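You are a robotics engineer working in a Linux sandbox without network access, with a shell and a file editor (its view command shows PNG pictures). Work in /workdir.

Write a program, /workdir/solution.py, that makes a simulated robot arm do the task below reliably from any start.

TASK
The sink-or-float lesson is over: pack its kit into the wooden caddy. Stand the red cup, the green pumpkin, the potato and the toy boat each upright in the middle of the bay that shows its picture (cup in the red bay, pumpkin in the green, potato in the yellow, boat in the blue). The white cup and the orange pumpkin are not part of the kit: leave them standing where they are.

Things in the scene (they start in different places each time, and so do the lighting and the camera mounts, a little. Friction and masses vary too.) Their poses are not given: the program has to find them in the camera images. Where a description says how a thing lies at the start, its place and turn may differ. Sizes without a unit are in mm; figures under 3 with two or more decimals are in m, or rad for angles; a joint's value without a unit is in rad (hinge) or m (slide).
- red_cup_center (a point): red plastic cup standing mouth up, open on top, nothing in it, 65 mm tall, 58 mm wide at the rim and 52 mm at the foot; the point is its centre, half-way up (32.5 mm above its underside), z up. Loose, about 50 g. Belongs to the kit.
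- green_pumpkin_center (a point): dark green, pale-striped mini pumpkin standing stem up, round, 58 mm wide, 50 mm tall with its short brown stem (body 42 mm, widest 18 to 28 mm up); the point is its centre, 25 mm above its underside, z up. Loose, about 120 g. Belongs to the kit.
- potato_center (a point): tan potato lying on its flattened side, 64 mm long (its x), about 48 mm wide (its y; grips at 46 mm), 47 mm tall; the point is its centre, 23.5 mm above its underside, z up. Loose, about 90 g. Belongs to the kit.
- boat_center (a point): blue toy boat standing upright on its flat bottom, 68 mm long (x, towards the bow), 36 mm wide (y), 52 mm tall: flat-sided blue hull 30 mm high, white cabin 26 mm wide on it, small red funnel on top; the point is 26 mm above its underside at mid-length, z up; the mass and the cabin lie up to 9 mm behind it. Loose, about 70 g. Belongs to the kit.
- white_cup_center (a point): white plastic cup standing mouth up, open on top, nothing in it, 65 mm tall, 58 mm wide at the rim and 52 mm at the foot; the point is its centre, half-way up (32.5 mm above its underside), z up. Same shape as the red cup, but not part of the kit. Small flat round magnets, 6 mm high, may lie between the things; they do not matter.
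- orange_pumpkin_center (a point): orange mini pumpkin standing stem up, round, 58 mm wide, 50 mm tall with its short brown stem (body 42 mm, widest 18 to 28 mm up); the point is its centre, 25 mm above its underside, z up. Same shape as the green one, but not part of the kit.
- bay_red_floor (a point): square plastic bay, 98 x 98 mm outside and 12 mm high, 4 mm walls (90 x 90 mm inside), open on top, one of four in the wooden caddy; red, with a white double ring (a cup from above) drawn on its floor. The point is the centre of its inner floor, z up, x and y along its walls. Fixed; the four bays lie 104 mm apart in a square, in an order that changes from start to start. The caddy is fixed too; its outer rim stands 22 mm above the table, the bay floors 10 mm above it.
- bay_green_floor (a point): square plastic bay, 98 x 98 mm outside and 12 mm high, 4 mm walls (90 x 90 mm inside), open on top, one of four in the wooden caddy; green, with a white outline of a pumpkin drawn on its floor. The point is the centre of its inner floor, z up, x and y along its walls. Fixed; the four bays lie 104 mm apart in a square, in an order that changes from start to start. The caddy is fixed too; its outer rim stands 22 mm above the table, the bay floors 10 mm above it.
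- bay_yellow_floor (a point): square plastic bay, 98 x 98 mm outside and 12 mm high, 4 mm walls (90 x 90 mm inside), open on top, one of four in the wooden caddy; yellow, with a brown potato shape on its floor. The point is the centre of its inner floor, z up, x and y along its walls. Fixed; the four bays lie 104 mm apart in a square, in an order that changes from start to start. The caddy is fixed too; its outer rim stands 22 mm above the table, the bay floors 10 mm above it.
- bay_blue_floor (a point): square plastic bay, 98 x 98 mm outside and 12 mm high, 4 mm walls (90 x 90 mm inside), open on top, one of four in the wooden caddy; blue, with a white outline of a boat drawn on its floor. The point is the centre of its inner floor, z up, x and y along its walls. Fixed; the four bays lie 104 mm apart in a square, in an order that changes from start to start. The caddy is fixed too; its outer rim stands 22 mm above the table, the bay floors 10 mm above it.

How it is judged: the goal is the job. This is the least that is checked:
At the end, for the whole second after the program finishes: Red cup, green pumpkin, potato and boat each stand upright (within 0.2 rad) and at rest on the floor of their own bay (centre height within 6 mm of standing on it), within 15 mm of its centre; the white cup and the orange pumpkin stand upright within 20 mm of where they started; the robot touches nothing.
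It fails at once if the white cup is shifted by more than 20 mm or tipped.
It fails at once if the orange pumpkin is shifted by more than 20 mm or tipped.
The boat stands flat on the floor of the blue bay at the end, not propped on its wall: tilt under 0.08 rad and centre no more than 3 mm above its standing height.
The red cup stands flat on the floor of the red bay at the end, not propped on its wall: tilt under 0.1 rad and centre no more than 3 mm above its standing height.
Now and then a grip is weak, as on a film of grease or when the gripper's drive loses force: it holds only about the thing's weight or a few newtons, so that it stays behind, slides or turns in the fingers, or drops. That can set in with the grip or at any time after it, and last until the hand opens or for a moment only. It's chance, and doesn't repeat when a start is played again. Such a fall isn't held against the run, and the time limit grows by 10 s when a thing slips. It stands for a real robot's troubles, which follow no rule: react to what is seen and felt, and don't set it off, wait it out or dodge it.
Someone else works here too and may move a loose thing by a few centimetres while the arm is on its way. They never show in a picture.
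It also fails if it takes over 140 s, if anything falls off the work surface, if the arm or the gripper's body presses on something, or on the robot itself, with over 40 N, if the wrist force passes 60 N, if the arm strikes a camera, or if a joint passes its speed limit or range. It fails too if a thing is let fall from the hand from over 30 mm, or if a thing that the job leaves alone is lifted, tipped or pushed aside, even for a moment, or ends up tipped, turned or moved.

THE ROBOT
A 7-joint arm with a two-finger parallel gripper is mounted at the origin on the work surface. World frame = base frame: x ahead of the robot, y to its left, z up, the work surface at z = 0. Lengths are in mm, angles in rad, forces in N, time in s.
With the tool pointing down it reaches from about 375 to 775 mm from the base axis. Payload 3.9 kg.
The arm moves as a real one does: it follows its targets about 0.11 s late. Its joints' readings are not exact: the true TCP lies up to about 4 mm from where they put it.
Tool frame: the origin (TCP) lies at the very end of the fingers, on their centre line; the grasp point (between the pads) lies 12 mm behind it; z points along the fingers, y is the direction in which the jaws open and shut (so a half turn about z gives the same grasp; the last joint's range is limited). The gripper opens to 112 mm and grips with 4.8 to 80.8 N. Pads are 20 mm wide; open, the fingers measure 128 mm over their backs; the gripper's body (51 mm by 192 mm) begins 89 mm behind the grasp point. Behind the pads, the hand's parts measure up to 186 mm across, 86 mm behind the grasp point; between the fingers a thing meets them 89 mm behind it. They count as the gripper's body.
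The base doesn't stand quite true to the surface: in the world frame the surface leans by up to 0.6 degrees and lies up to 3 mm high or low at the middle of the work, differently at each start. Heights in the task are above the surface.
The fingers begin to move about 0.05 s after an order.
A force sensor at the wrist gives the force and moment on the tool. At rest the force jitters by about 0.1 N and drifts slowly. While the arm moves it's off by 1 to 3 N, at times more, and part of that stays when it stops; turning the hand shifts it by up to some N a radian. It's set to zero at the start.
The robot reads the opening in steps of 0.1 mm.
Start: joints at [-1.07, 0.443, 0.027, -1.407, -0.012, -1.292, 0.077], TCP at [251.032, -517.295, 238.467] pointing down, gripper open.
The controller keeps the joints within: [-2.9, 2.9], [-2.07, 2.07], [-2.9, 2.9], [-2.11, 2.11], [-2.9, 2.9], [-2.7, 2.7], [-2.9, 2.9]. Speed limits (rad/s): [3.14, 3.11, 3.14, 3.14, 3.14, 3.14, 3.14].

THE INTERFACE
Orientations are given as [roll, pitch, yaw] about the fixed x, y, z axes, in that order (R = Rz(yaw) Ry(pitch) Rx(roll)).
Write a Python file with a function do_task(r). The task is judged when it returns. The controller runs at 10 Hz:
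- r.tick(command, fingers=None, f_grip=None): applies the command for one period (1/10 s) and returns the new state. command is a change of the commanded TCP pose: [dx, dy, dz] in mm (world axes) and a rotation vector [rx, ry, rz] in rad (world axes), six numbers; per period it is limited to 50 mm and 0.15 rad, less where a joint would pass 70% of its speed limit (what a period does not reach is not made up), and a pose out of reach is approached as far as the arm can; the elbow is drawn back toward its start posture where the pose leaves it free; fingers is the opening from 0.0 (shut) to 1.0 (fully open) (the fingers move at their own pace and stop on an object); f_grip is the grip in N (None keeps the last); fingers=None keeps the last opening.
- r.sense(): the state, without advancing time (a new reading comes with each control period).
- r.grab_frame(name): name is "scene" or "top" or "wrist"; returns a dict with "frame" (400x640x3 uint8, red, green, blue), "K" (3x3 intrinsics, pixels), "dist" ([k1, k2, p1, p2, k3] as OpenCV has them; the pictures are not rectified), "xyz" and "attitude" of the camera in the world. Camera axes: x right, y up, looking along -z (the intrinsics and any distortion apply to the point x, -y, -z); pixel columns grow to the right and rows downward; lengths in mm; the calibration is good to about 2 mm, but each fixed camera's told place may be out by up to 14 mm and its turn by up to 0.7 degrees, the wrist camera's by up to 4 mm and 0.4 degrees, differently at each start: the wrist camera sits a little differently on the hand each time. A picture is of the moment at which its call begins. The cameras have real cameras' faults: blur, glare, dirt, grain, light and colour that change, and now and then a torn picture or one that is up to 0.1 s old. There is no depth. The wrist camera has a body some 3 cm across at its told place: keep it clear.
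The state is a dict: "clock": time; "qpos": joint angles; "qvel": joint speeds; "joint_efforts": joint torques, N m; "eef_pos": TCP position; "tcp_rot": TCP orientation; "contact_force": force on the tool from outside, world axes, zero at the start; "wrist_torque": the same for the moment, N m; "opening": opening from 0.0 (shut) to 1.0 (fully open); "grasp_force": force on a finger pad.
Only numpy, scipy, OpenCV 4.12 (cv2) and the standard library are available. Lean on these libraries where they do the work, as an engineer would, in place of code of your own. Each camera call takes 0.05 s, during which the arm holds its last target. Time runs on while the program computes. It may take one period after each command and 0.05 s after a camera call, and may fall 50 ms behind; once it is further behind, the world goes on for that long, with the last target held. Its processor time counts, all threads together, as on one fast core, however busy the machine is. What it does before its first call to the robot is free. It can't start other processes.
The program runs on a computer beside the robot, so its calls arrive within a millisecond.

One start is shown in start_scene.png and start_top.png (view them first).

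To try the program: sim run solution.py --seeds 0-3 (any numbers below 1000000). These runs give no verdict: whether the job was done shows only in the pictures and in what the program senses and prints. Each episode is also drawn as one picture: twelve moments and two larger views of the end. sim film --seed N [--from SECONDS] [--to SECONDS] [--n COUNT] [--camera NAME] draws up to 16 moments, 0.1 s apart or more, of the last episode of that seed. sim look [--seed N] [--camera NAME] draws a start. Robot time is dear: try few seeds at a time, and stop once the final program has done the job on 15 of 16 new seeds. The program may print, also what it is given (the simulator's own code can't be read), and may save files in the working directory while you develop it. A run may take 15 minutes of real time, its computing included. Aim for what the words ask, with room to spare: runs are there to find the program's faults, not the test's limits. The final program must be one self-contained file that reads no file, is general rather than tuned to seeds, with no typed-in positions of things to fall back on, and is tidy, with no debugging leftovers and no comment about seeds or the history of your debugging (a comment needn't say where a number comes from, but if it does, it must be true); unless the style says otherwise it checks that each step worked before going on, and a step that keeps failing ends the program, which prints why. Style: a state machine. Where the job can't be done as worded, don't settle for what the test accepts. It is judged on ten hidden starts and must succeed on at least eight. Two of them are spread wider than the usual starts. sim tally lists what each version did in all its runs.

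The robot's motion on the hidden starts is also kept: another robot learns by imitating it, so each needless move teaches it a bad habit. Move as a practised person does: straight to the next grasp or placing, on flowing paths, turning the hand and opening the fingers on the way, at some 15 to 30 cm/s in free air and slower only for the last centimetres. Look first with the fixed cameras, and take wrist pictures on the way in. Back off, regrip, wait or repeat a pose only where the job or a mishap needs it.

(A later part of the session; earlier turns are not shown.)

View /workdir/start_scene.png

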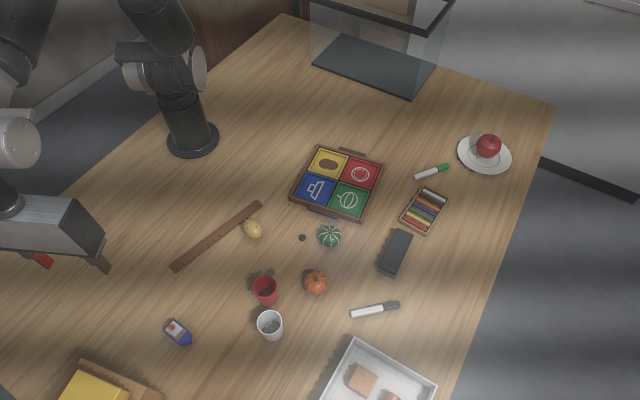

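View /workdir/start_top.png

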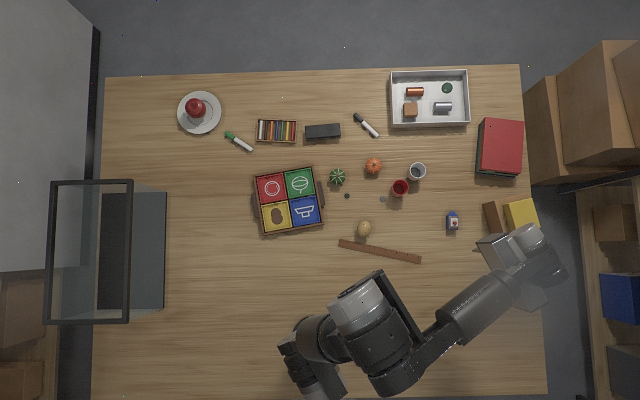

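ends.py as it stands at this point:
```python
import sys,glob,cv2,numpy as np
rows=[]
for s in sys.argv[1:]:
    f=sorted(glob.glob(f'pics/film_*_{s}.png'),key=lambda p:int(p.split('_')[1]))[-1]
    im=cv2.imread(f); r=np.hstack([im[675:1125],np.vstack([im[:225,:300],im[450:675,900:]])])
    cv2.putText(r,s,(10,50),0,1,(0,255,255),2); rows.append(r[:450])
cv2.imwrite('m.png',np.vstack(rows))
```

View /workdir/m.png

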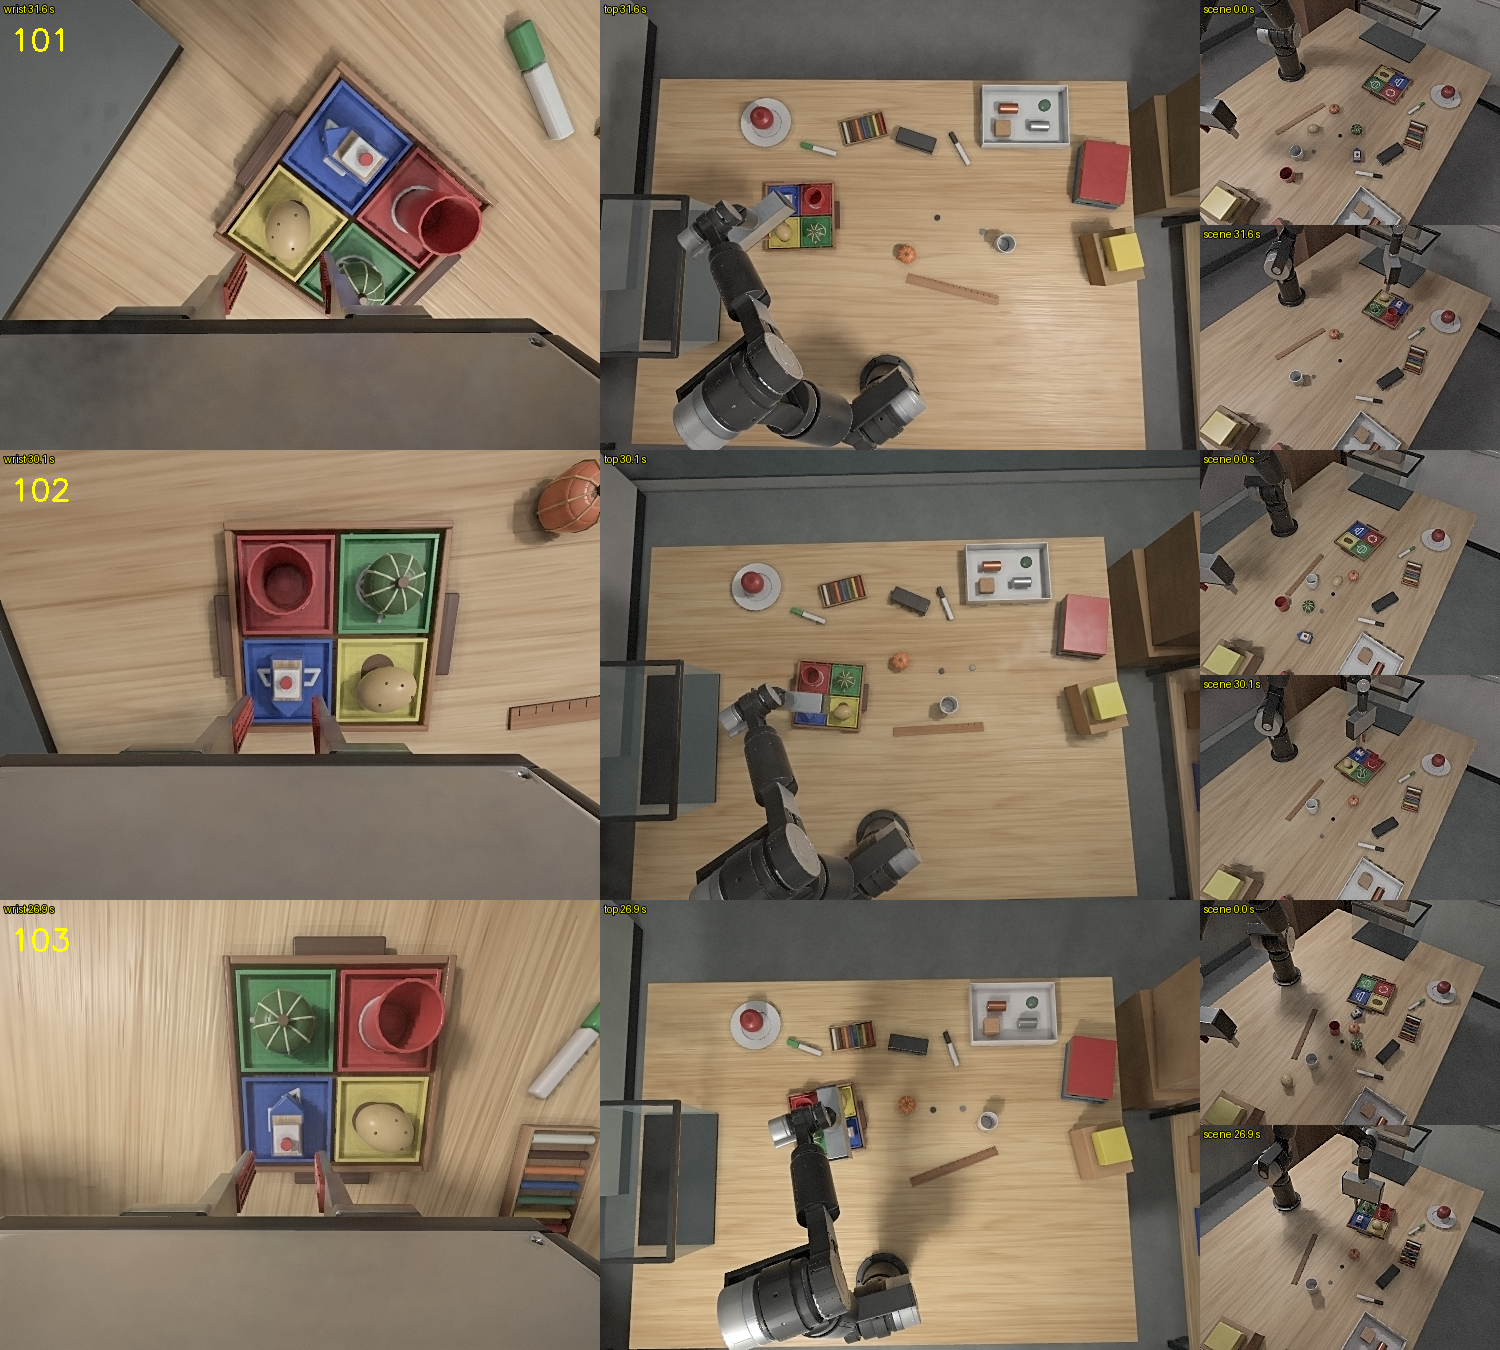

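```bash
cd /workdir && sim run solution.py --seeds 104-107 && python3 ends.py 104 105 106 107
```

View /workdir/m.png

```text
seed 104: ran (27.04 s, 0.09 s of it while the program computed)
  peaks (forces smoothed over 0.04 s; joint_speed as a share of its limit): {'wrist_N': 28.44, 'joint_speed': 0.45}
  printed:
      6.6 s  the green pumpkin stands in the green bay
     12.2 s  the red cup stands in the red bay
     18.4 s  the potato stands in the yellow bay
     25.1 s  the boat stands in the blue bay
     25.7 s  the kit is packed
seed 105: ran (32.09 s, 0.09 s of it while the program computed)
  peaks (forces smoothed over 0.04 s; joint_speed as a share of its limit): {'wrist_N': 25.85, 'joint_speed': 0.46}; upsets: ['red_cup was moved 29 mm at 4.0 s']
  printed:
      7.8 s  the green pumpkin stands in the green bay
     13.9 s  the red cup stands in the red bay
     21.2 s  the boat stands in the blue bay
     30.1 s  the potato stands in the yellow bay
     30.8 s  the kit is packed
seed 106: ran (29.1 s, 0.1 s of it while the program computed)
  peaks (forces smoothed over 0.04 s; joint_speed as a share of its limit): {'wrist_N': 20.35, 'joint_speed': 0.22}
  printed:
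      7.2 s  the boat stands in the blue bay
     13.5 s  the green pumpkin stands in the green bay
     19.9 s  the potato stands in the yellow bay
     27.2 s  the red cup stands in the red bay
     27.8 s  the kit is packed
seed 107: ran (30.95 s, 0.1 s of it while the program computed)
  peaks (forces smoothed over 0.04 s; joint_speed as a share of its limit): {'wrist_N': 31.02, 'joint_speed': 0.43}
  printed:
      6.7 s  the green pumpkin stands in the green bay
     12.3 s  the red cup stands in the red bay
     15.6 s  the grip on the boat is failing: putting it down
     15.9 s  the boat has slipped from the fingers
     21.5 s  the boat stands in the blue bay
     29.0 s  the potato stands in the yellow bay
     29.6 s  the kit is packed
seed 104 drawn, picture: /workdir/pics/film_51_104.png
seed 105 drawn, picture: /workdir/pics/film_51_105.png
seed 106 drawn, picture: /workdir/pics/film_51_106.png
seed 107 drawn, picture: /workdir/pics/film_51_107.png
4 run
```

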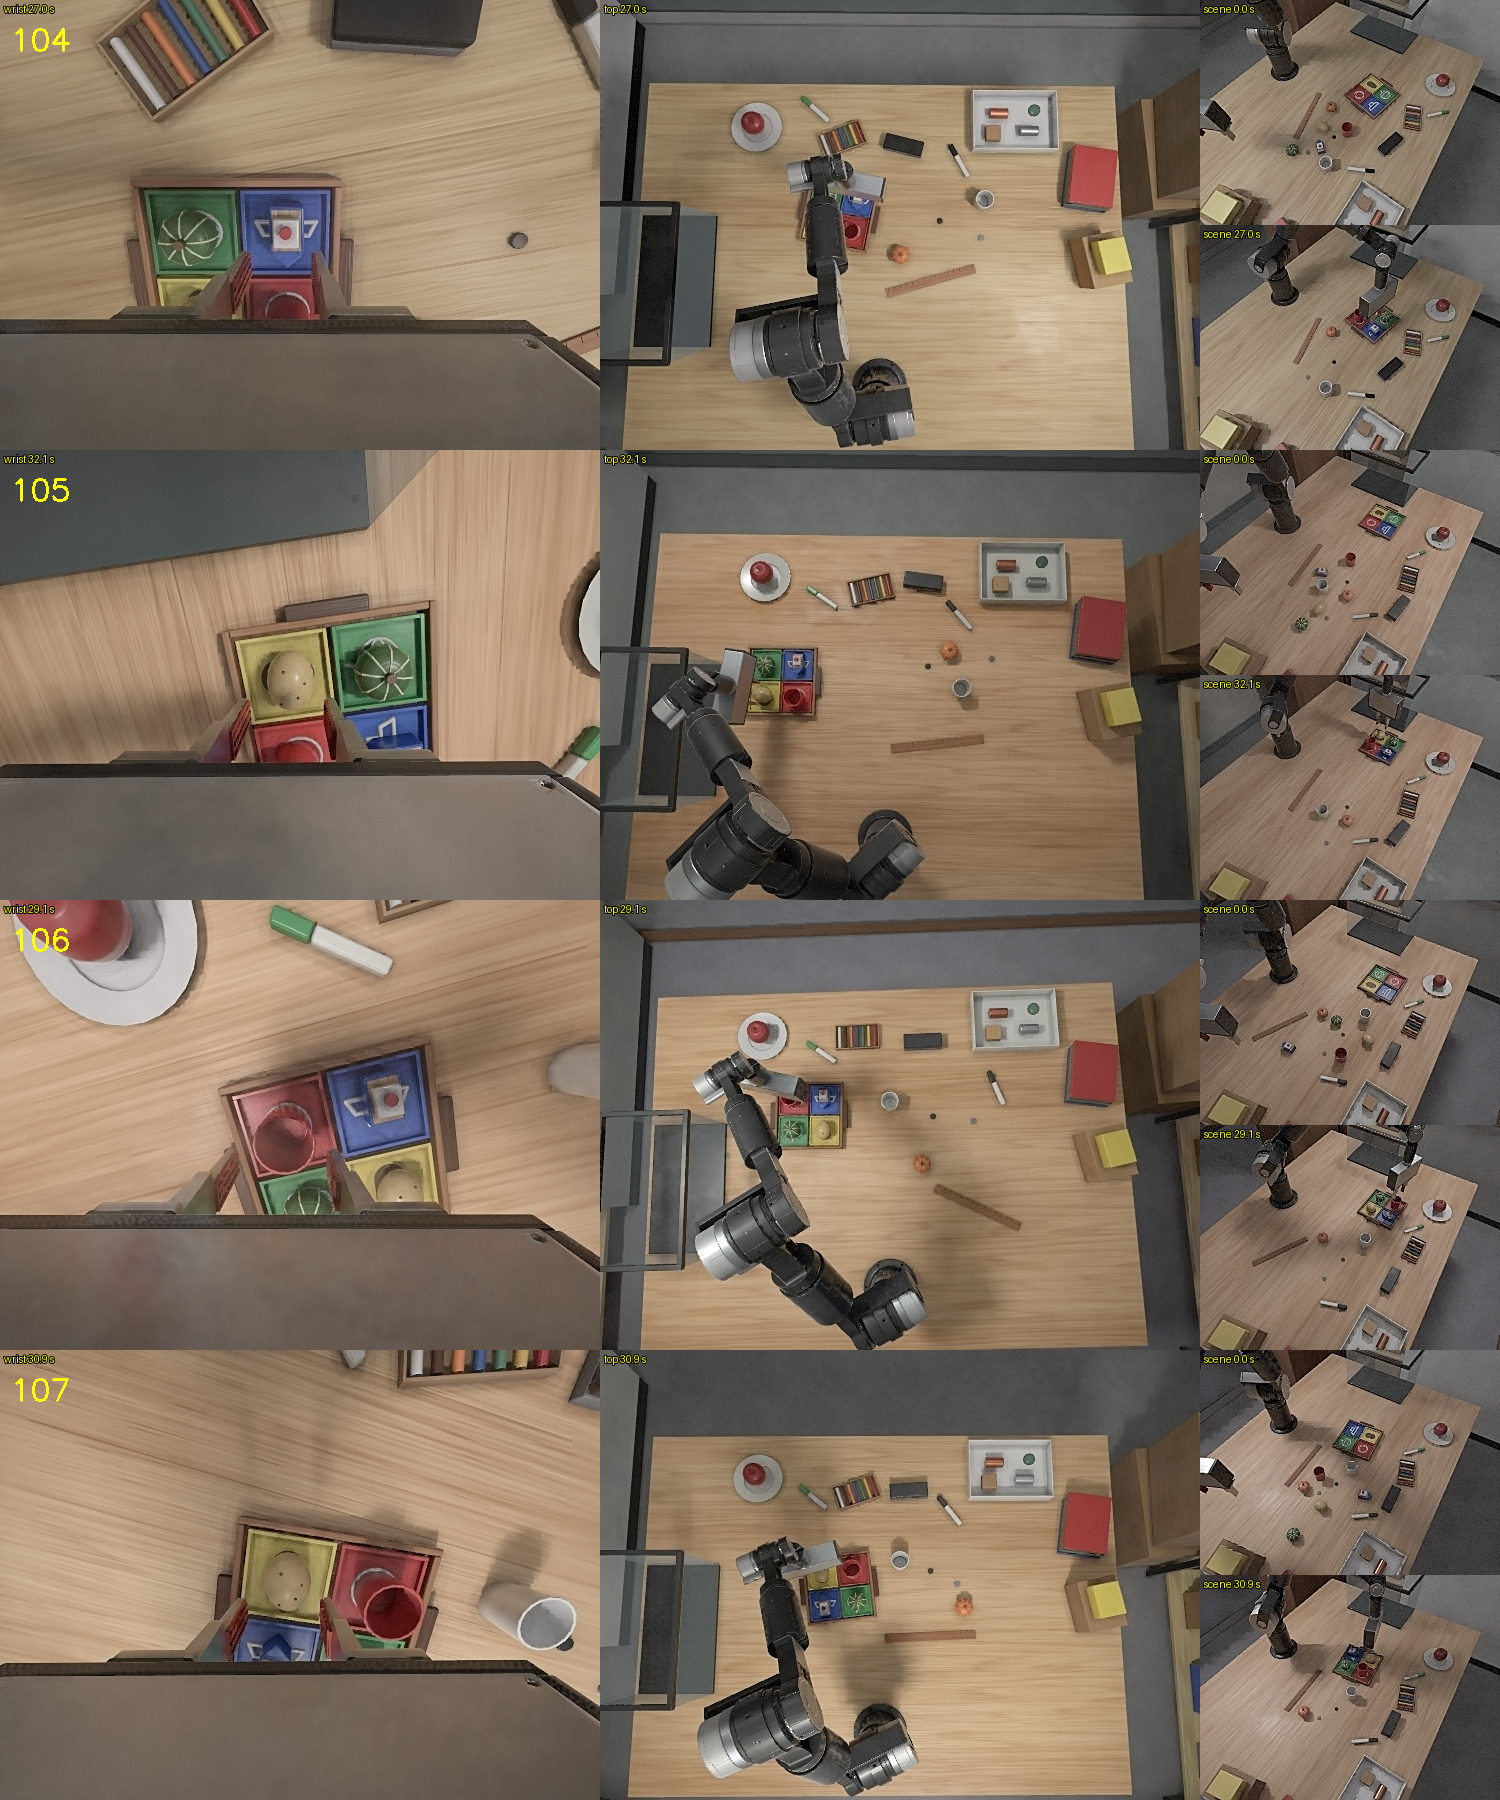

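```bash
cd /workdir && sim film --seed 104 --from 18.5 --to 21 --n 4 --camera scene; sim film --seed 105 --from 27.5 --to 31 --n 4 --camera top; cat t16.py | head -40; ls rec | cut -d_ -f1 | sort -u | wc -l
```

```text
picture: /workdir/pics/part_2_104.png
picture: /workdir/pics/part_3_105.png
from show import *
from solution import *
import time,glob
KEYS=sorted({f[4:9] for f in glob.glob('rec/*')})
KN={k.name:k for k in KINDS}
C=np.array([[0,.966,.259],[1,0,0],[0,.259,-.966]])*[1,-1,-1]; MOUNT=(C.T@-np.array([78.86,13.85,-191.5]),C.T)
def wv(l):
    s=l[1]; return WristView(l[3],MOUNT,s['opening']*112)
def world(log,l=None):
    w=World(*[[View(x[3]) for x in log[:5] if x[0]==n] for n in ('top','scene')])
    if l:
        c=l[2]; w.caddy=Caddy(*c['caddy'][:3],1,3)
        for t in w.things: t.xy,t.yaw,t.floor,_,t.packed=c['things'][t.kind.name][:5]
    return w
if __name__=='__main__':
  for k in KEYS:
    log=load(k); W=[l for l in log if l[0]=='wrist' and 'things' in l[2]]
    w=world(log,W[-1]); out=[]
    for t in w.things:
        if not t.kind.bay: continue
        v=wv(W[-1])
        if v.share_in_sight(t.points())>.8:
            t0=time.time(); f,q=w.search_thing(v,t,130); out.append('BAY %s %s r%.0f q%.2f %s|'%(t.kind.colour,f.xy-w.caddy.bay(t.kind.bay),f.roll,q,w.caddy.covers(f.points()[:,:2],88,w.caddy.bay(t.kind.bay)).all()))
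    print(k,'%.2f'%(time.time()-t0),*out); out=[]
    for t in w.things:
        if not t.kind.bay: continue
        A=[l for l in W if l[2]['thing']==t.kind.name and l[2]['state']=='approach' and l[1]['eef_pos'][2]>65]
        l=A[-1]; w2=world(log,l); t2=[x for x in w2.things if x.kind is t.kind][0]
        f,q=w2.search_thing(wv(l),t2,130); out.append('TAB %s %s %.1f r%.0f q%.2f|'%(t.kind.colour,f.xy-t2.xy,wrap(f.yaw-t2.yaw),f.roll,q))
        # thing absent from its empty bay
        A=[l for l in W if not l[2]['things'][t.kind.name][4] and l[2]['state']=='approach' and l[1]['eef_pos'][2]>70 and np.linalg.norm(l[1]['eef_pos'][:2]-w.caddy.bay(t.kind.bay))<130]
        if A:
            w2=world(log,A[0]); t2=[x for x in w2.things if x.kind is t.kind][0]; t2.xy=w.caddy.bay(t.kind.bay)
            f,q=w2.search_thing(wv(A[0]),t2,70); out.append('neg q%.2f r%.0f|'%(q,f.roll))
    print('     ',*out)
18
```

View /workdir/pics/part_2_104.png

View /workdir/pics/part_3_105.png

```bash
cd /workdir && cat > t30.py <<'E'
from t16 import *
for k in KEYS:
    try: log=load(k)
    except Exception as e: continue
    W=[l for l in log if 'caddy' in l[2]]
    print(k, W[-1][2]['caddy'][0].round(), round(W[-1][2]['caddy'][1],2), 'max cam y', max(l[3]['xyz'][1] for l in log if l[0]=='wrist'))
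E
python3 t30.py
```

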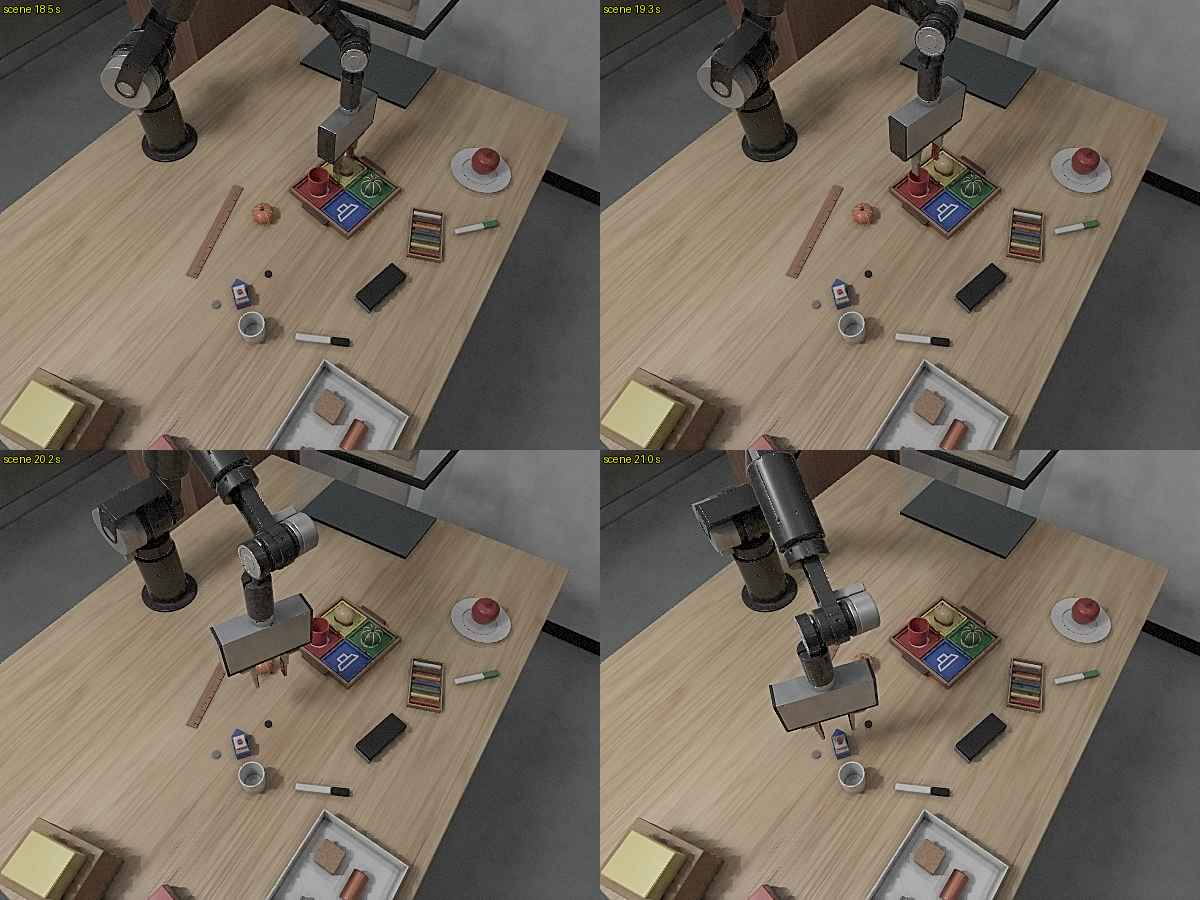

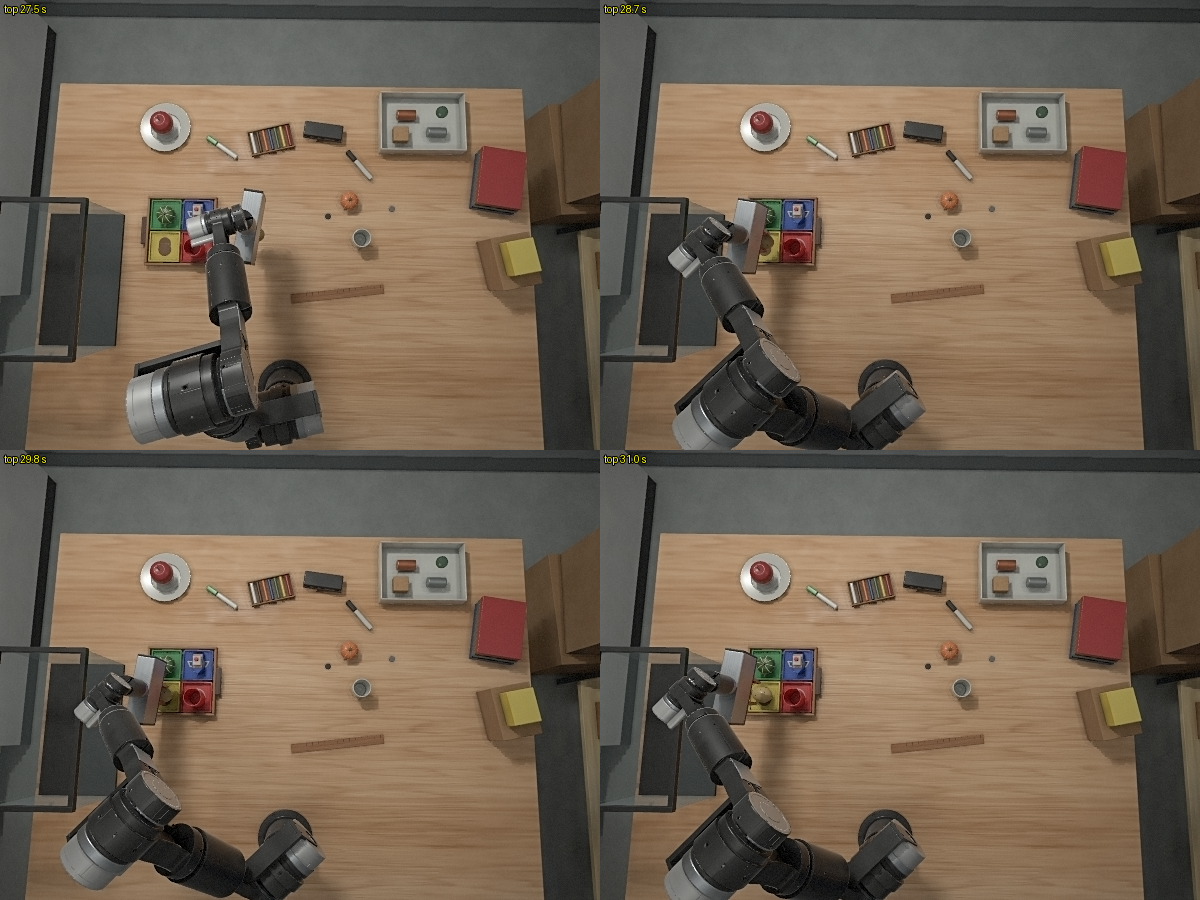

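```text
30746 [545. 173.] 1.44 max cam y 311.9559113713792
32044 [561. 126.] 4.47 max cam y 159.6403926594327
32953 [558. 210.] 6.12 max cam y 307.37526533801594
33013 [490. 106.] 6.07 max cam y 145.92818356842056
33054 [589. 164.] 6.19 max cam y 191.15042038703842
33081 [510. 279.] 1.79 max cam y 291.3751215509995
33262 [480. 169.] 2.91 max cam y 194.59040129360992
33454 [462. 266.] 6.06 max cam y 396.44071114693526
33514 [620. 116.] 1.36 max cam y 105.69983741336219
33569 [543. 182.] 0.04 max cam y 220.5049864953673
34684 [509. 260.] 3.31 max cam y 244.5172563964391
34826 [510. 233.] 4.84 max cam y 273.2010947753862
35294 [495. 344.] 2.91 max cam y 332.87727962125877
35366 [604. 199.] 6.21 max cam y 228.09731804334294
36001 [449. 173.] 0.14 max cam y 290.5803595743781
36574 [569. 169.] 3.01 max cam y 147.07829646542527
36691 [458. 179.] 3.07 max cam y 264.46423821833645
37038 [596. 182.] 6.1 max cam y 215.00752739582492
```

```bash
cd /workdir && sim run solution.py --seeds 108-111 && python3 ends.py 108 109 110 111
```

View /workdir/m.png

```text
seed 108: ran (29.25 s, 0.1 s of it while the program computed)
  peaks (forces smoothed over 0.04 s; joint_speed as a share of its limit): {'wrist_N': 27.74, 'joint_speed': 0.43}; upsets: ['red_cup was moved 27 mm at 3.3 s']
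  printed:
      6.7 s  the green pumpkin stands in the green bay
     13.3 s  the red cup stands in the red bay
     21.0 s  the boat stands in the blue bay
     27.3 s  the potato stands in the yellow bay
     27.9 s  the kit is packed
seed 109: ran (34.29 s, 0.09 s of it while the program computed)
  peaks (forces smoothed over 0.04 s; joint_speed as a share of its limit): {'wrist_N': 22.18, 'joint_speed': 0.37}
  printed:
      7.7 s  the red cup stands in the red bay
     14.0 s  the boat may have shifted: checking it from above
     15.0 s  the boat stands in the blue bay
     22.2 s  the potato stands in the yellow bay
     32.3 s  the green pumpkin stands in the green bay
     33.0 s  the kit is packed
seed 110: ran (29.16 s, 0.11 s of it while the program computed)
  peaks (forces smoothed over 0.04 s; joint_speed as a share of its limit): {'wrist_N': 29.05, 'joint_speed': 0.29}
  printed:
      7.5 s  the green pumpkin stands in the green bay
     14.0 s  the boat stands in the blue bay
     21.3 s  the red cup stands in the red bay
     27.2 s  the potato stands in the yellow bay
     27.9 s  the kit is packed
seed 111: ran (26.7 s, 0.1 s of it while the program computed)
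  peaks (forces smoothed over 0.04 s; joint_speed as a share of its limit): {'wrist_N': 27.94, 'joint_speed': 0.4}
  printed:
      7.0 s  the red cup stands in the red bay
     12.3 s  the green pumpkin stands in the green bay
     17.9 s  the boat stands in the blue bay
     24.8 s  the potato stands in the yellow bay
     25.4 s  the kit is packed
seed 108 drawn, picture: /workdir/pics/film_55_108.png
seed 109 drawn, picture: /workdir/pics/film_55_109.png
seed 110 drawn, picture: /workdir/pics/film_55_110.png
seed 111 drawn, picture: /workdir/pics/film_55_111.png
4 run
```

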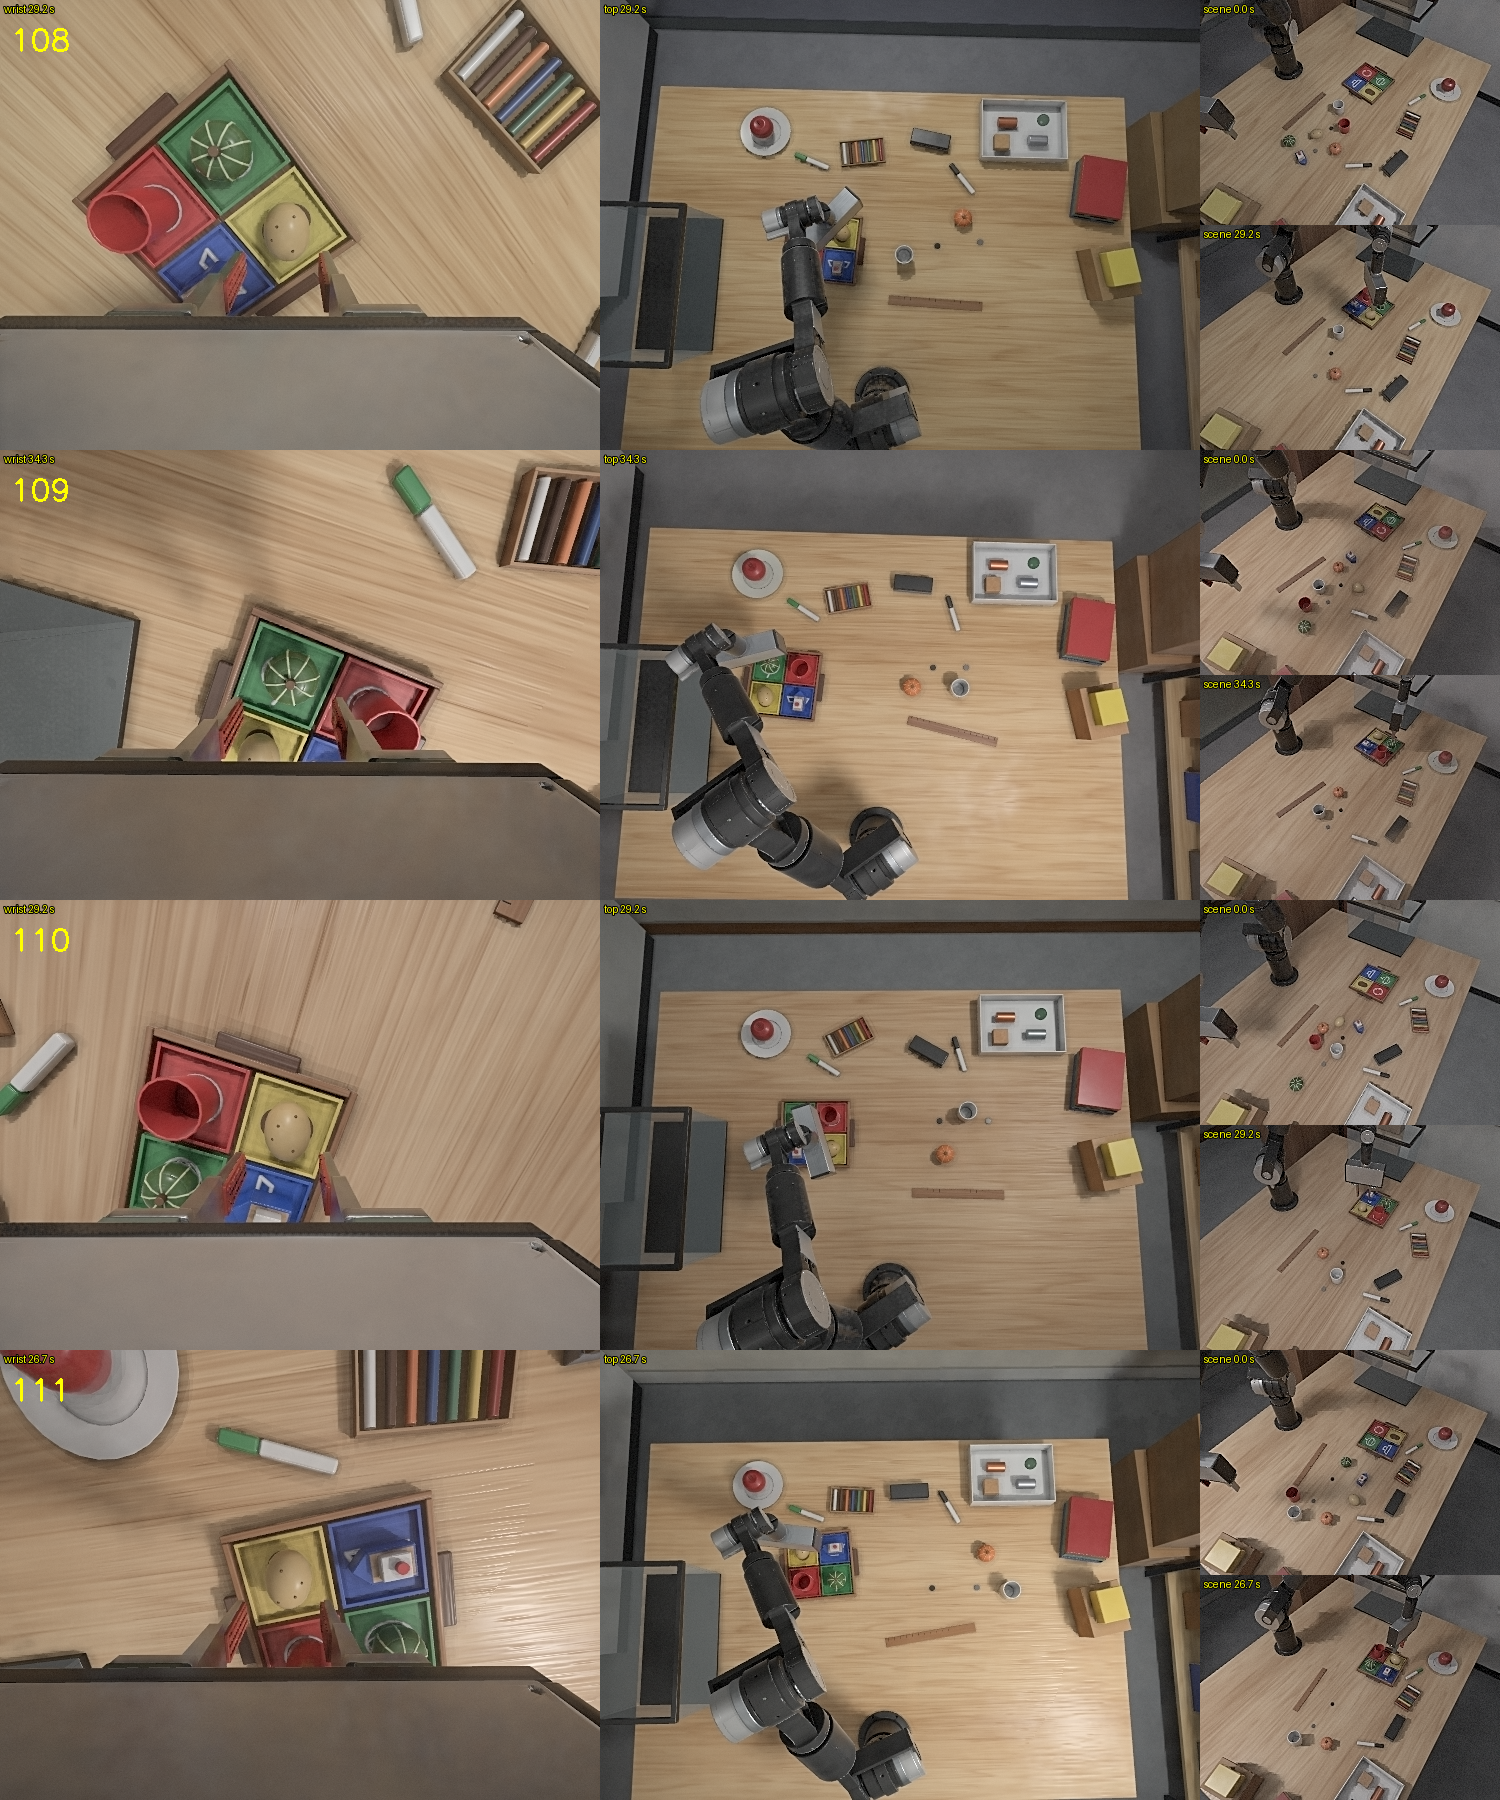

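```bash
cd /workdir && sim film --seed 109 --from 10 --to 15 --n 16 --camera wrist; sim run solution.py --seeds 112-115 && python3 ends.py 112 113 114 115
```

View /workdir/m.png

```text
picture: /workdir/pics/part_4_109.png
seed 112: ran (29.08 s, 0.08 s of it while the program computed)
  peaks (forces smoothed over 0.04 s; joint_speed as a share of its limit): {'wrist_N': 25.69, 'joint_speed': 0.35}
  printed:
      7.2 s  the red cup stands in the red bay
     13.7 s  the green pumpkin stands in the green bay
     20.1 s  the boat stands in the blue bay
     27.1 s  the potato stands in the yellow bay
     27.8 s  the kit is packed
seed 113: ran (26.79 s, 0.09 s of it while the program computed)
  peaks (forces smoothed over 0.04 s; joint_speed as a share of its limit): {'wrist_N': 27.32, 'joint_speed': 0.35}
  printed:
      6.3 s  the red cup stands in the red bay
     12.3 s  the green pumpkin stands in the green bay
     20.1 s  the boat stands in the blue bay
     24.8 s  the potato stands in the yellow bay
     25.5 s  the kit is packed
seed 114: ran (33.05 s, 0.1 s of it while the program computed)
  peaks (forces smoothed over 0.04 s; joint_speed as a share of its limit): {'wrist_N': 21.06, 'joint_speed': 0.26}
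  printed:
      7.5 s  the boat stands in the blue bay
     14.4 s  the potato stands in the yellow bay
     22.5 s  the red cup stands in the red bay
     31.1 s  the green pumpkin stands in the green bay
     31.8 s  the kit is packed
seed 115: ran (29.98 s, 0.08 s of it while the program computed)
  peaks (forces smoothed over 0.04 s; joint_speed as a share of its limit): {'wrist_N': 29.34, 'joint_speed': 0.45}
  printed:
      7.9 s  the boat stands in the blue bay
     13.6 s  the green pumpkin stands in the green bay
     20.3 s  the red cup stands in the red bay
     28.0 s  the potato stands in the yellow bay
     28.7 s  the kit is packed
seed 112 drawn, picture: /workdir/pics/film_59_112.png
seed 113 drawn, picture: /workdir/pics/film_59_113.png
seed 114 drawn, picture: /workdir/pics/film_59_114.png
seed 115 drawn, picture: /workdir/pics/film_59_115.png
4 run
```

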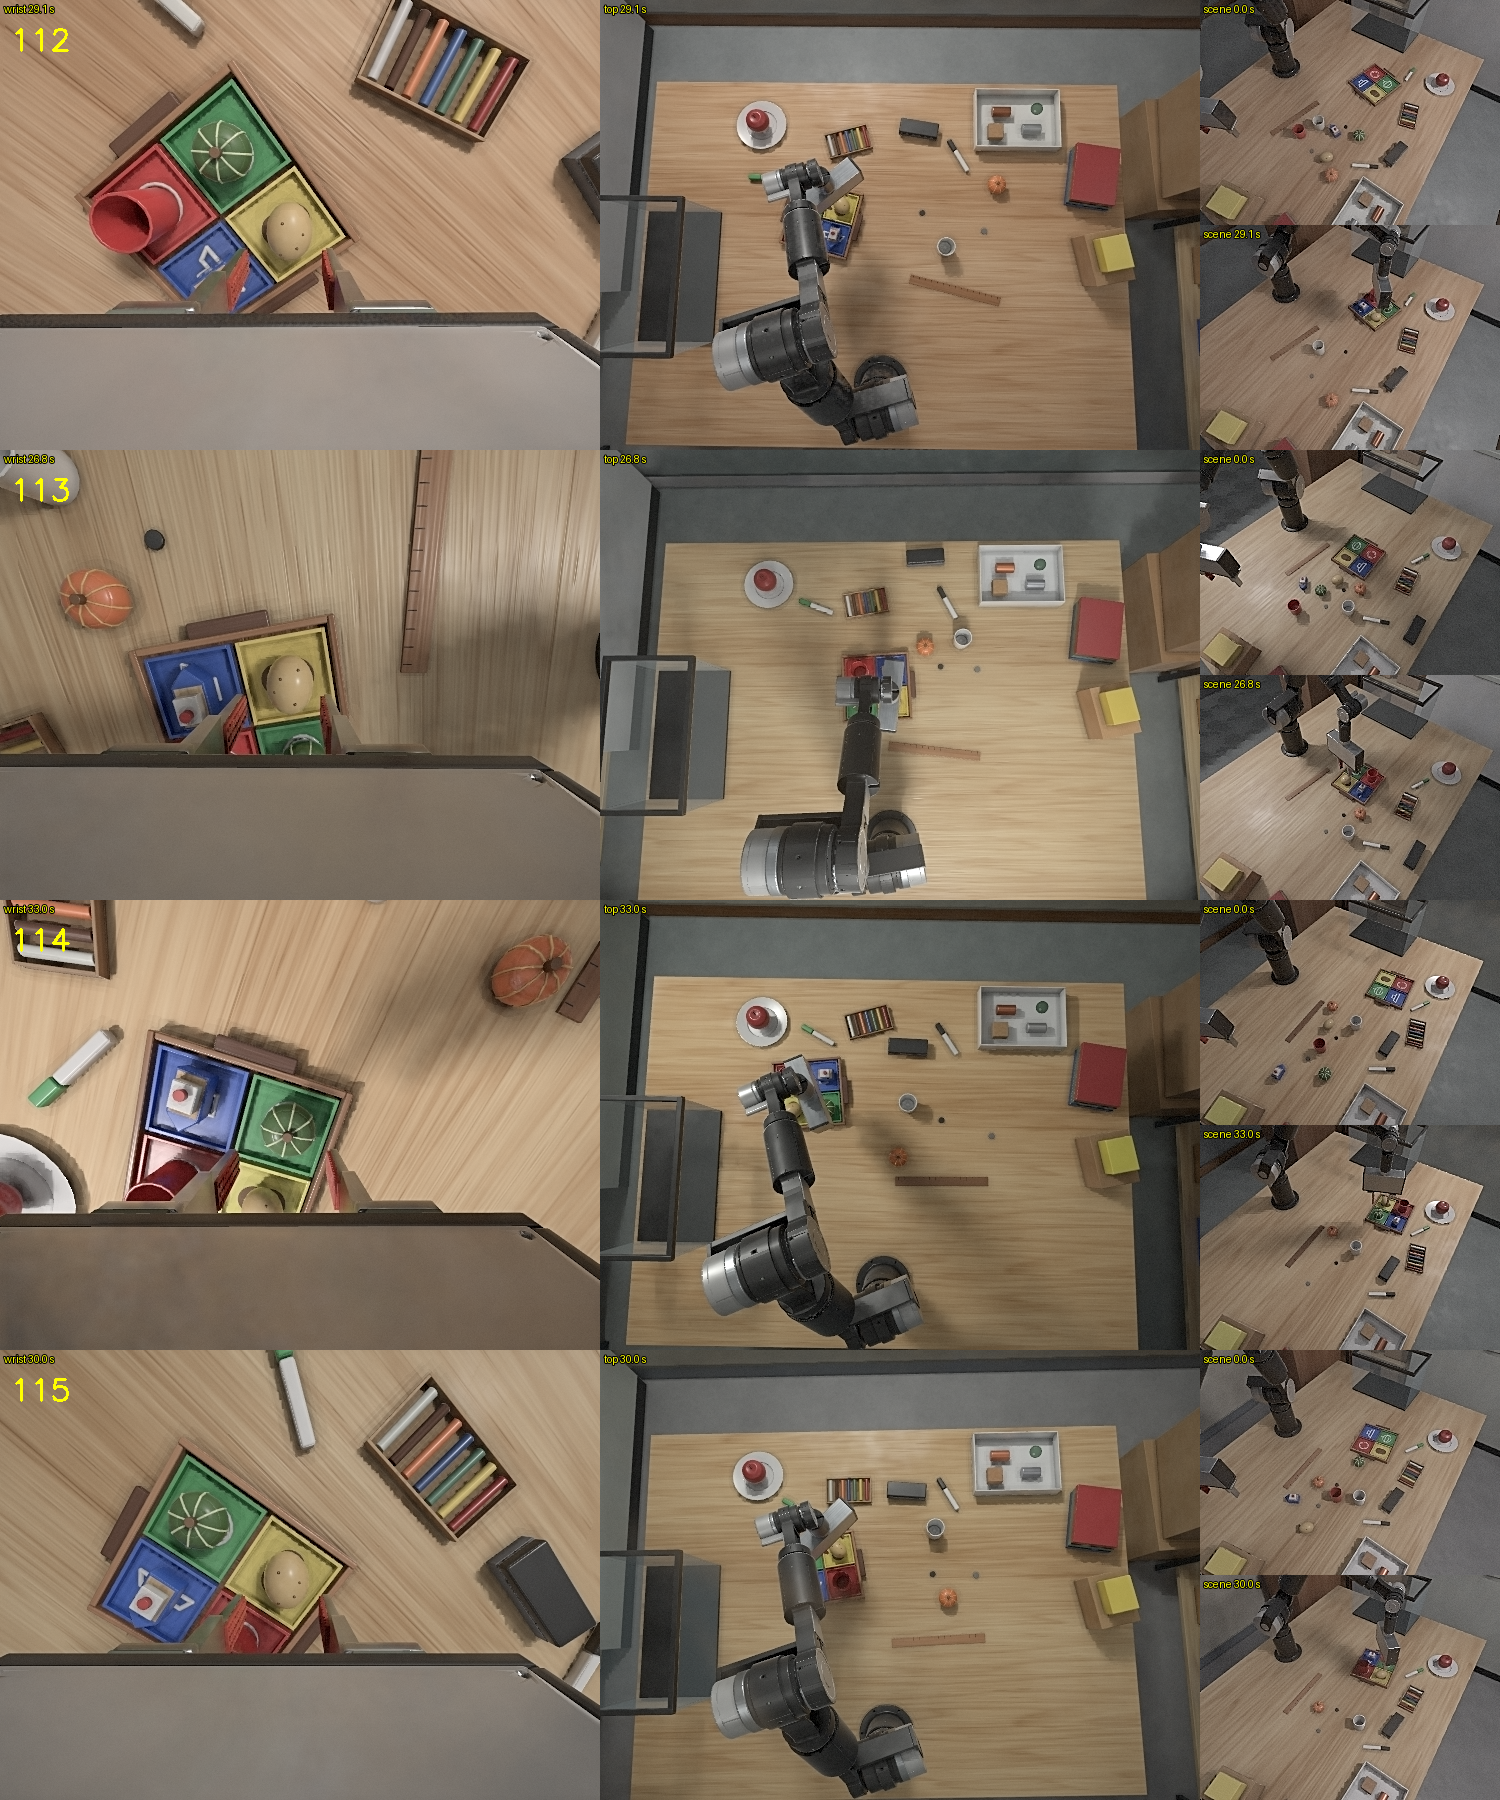

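```bash
cd /workdir && sim film --seed 113 --from 20.5 --to 23 --n 4 --camera scene; sim film --seed 107 --from 14.8 --to 18.5 --n 12 --camera wrist; sim tally | tail -3; python3 -c "import ast;ast.parse(open('solution.py').read())"; grep -n -i -E "seed|debug|open\(|todo" solution.py
```

View /workdir/pics/part_4_109.png

```text
picture: /workdir/pics/part_5_113.png
picture: /workdir/pics/part_6_107.png
version 10, devdrop.py: 2 runs, on seeds 17-18; peak wrist force 40 N, highest fall 59 mm, largest shift of a thing to be left alone 0 mm
version 11, devlay.py: 1 runs, on seeds 19; peak wrist force 18 N, highest fall 0 mm, largest shift of a thing to be left alone 0 mm
version 12, solution.py as it stands: 16 runs, on seeds 100-115; peak wrist force 31 N, highest fall 0 mm, largest shift of a thing to be left alone 0 mm
```

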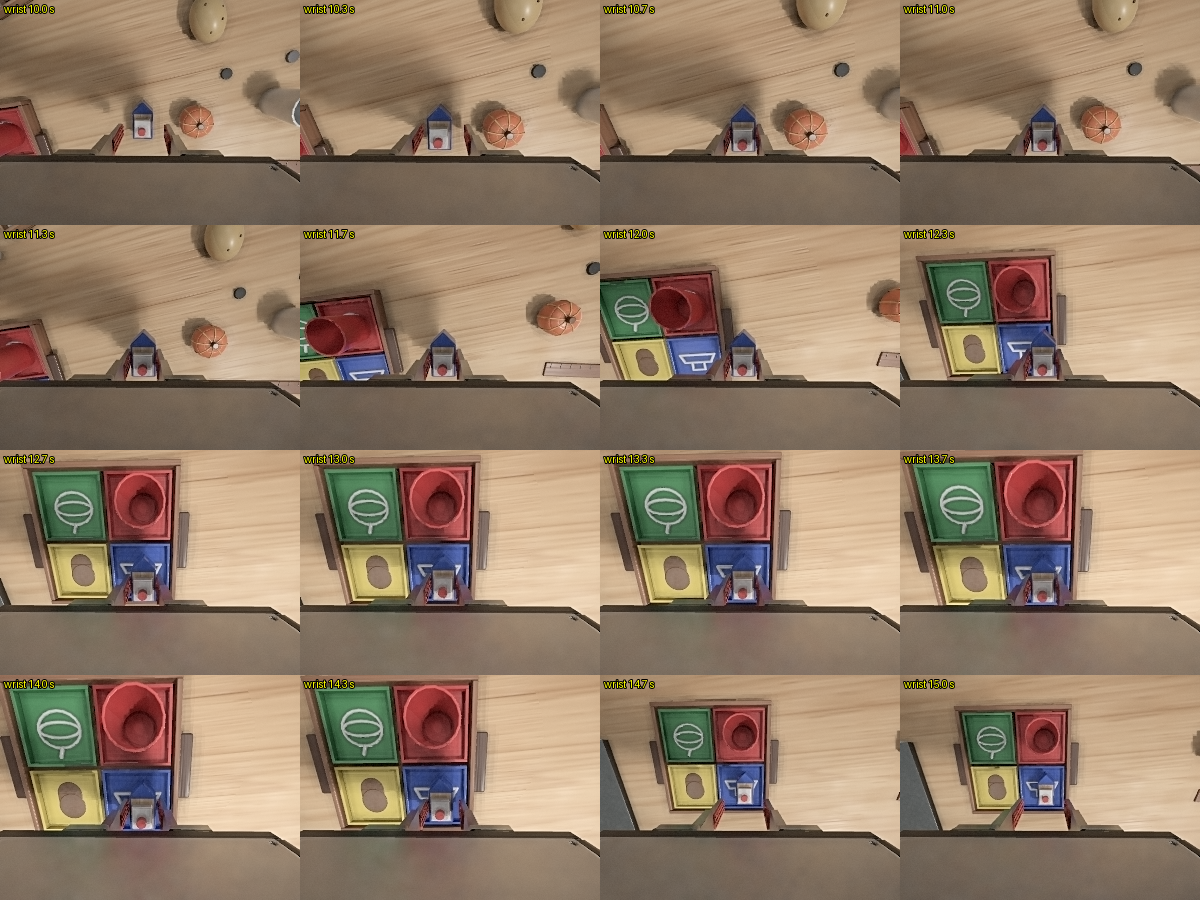

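View /workdir/pics/part_5_113.png

View /workdir/pics/part_6_107.png

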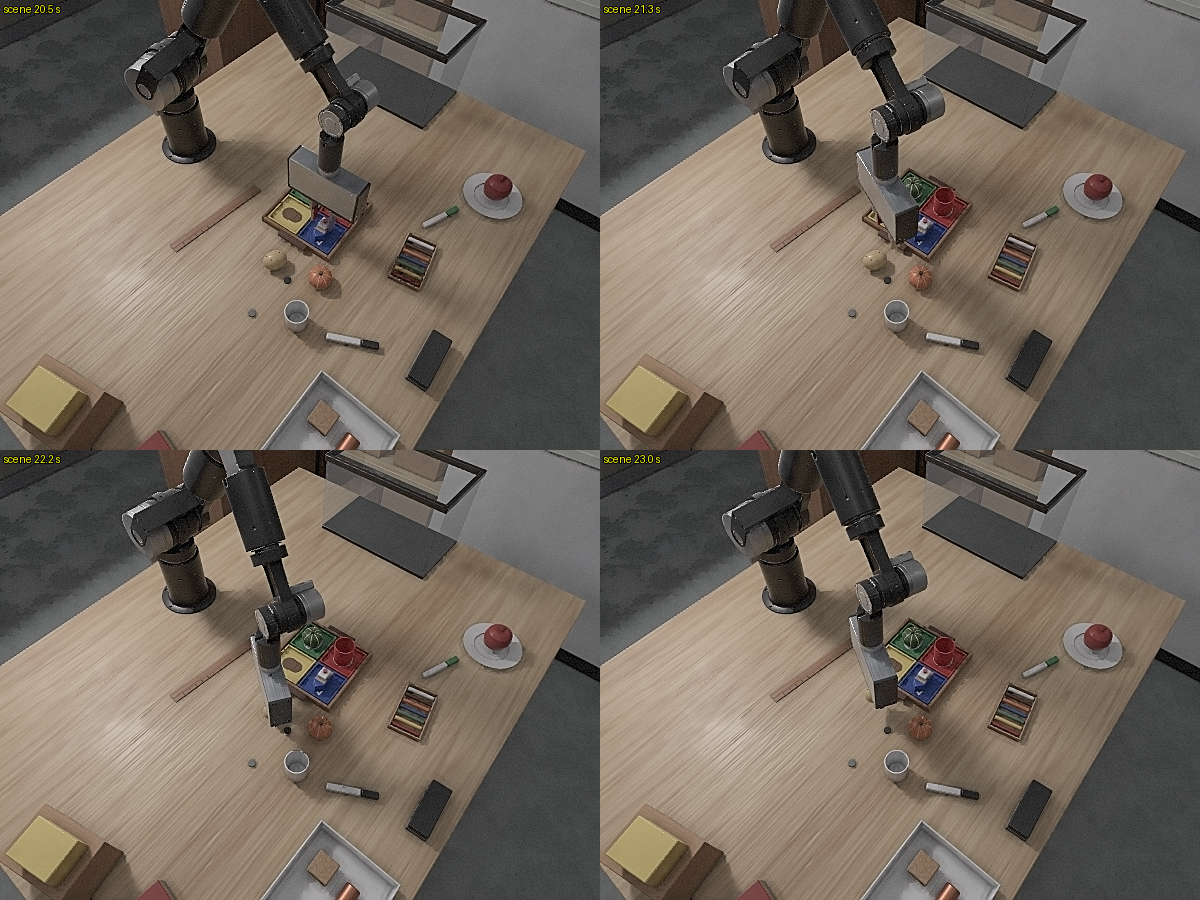

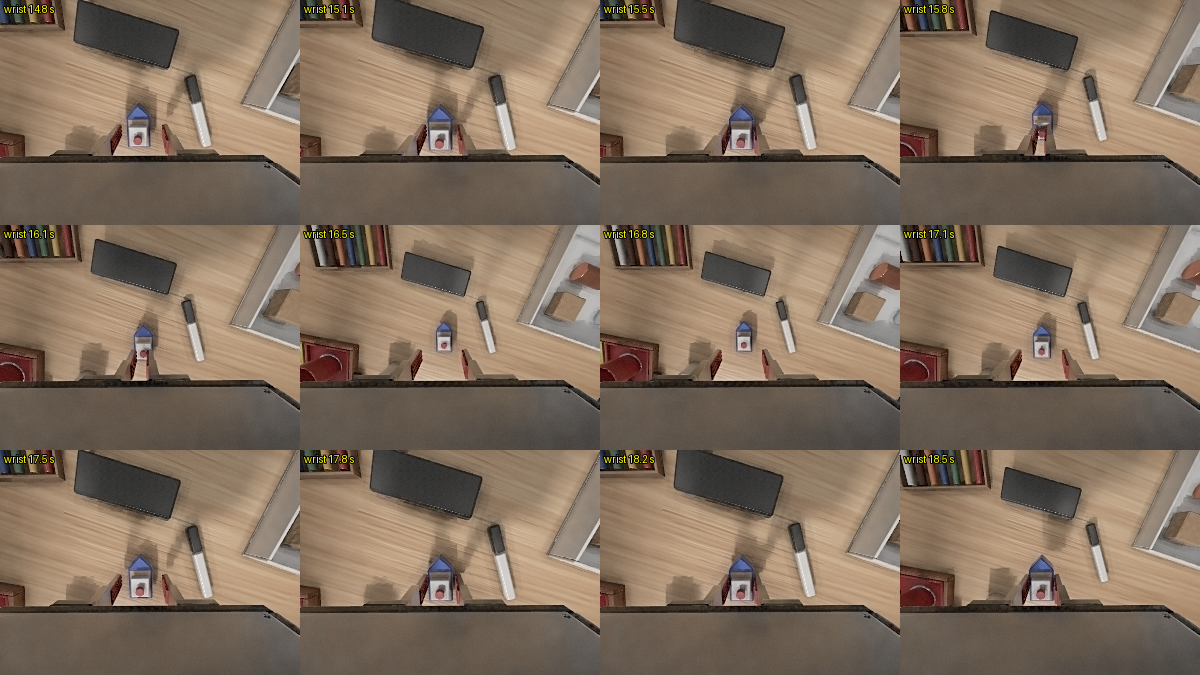

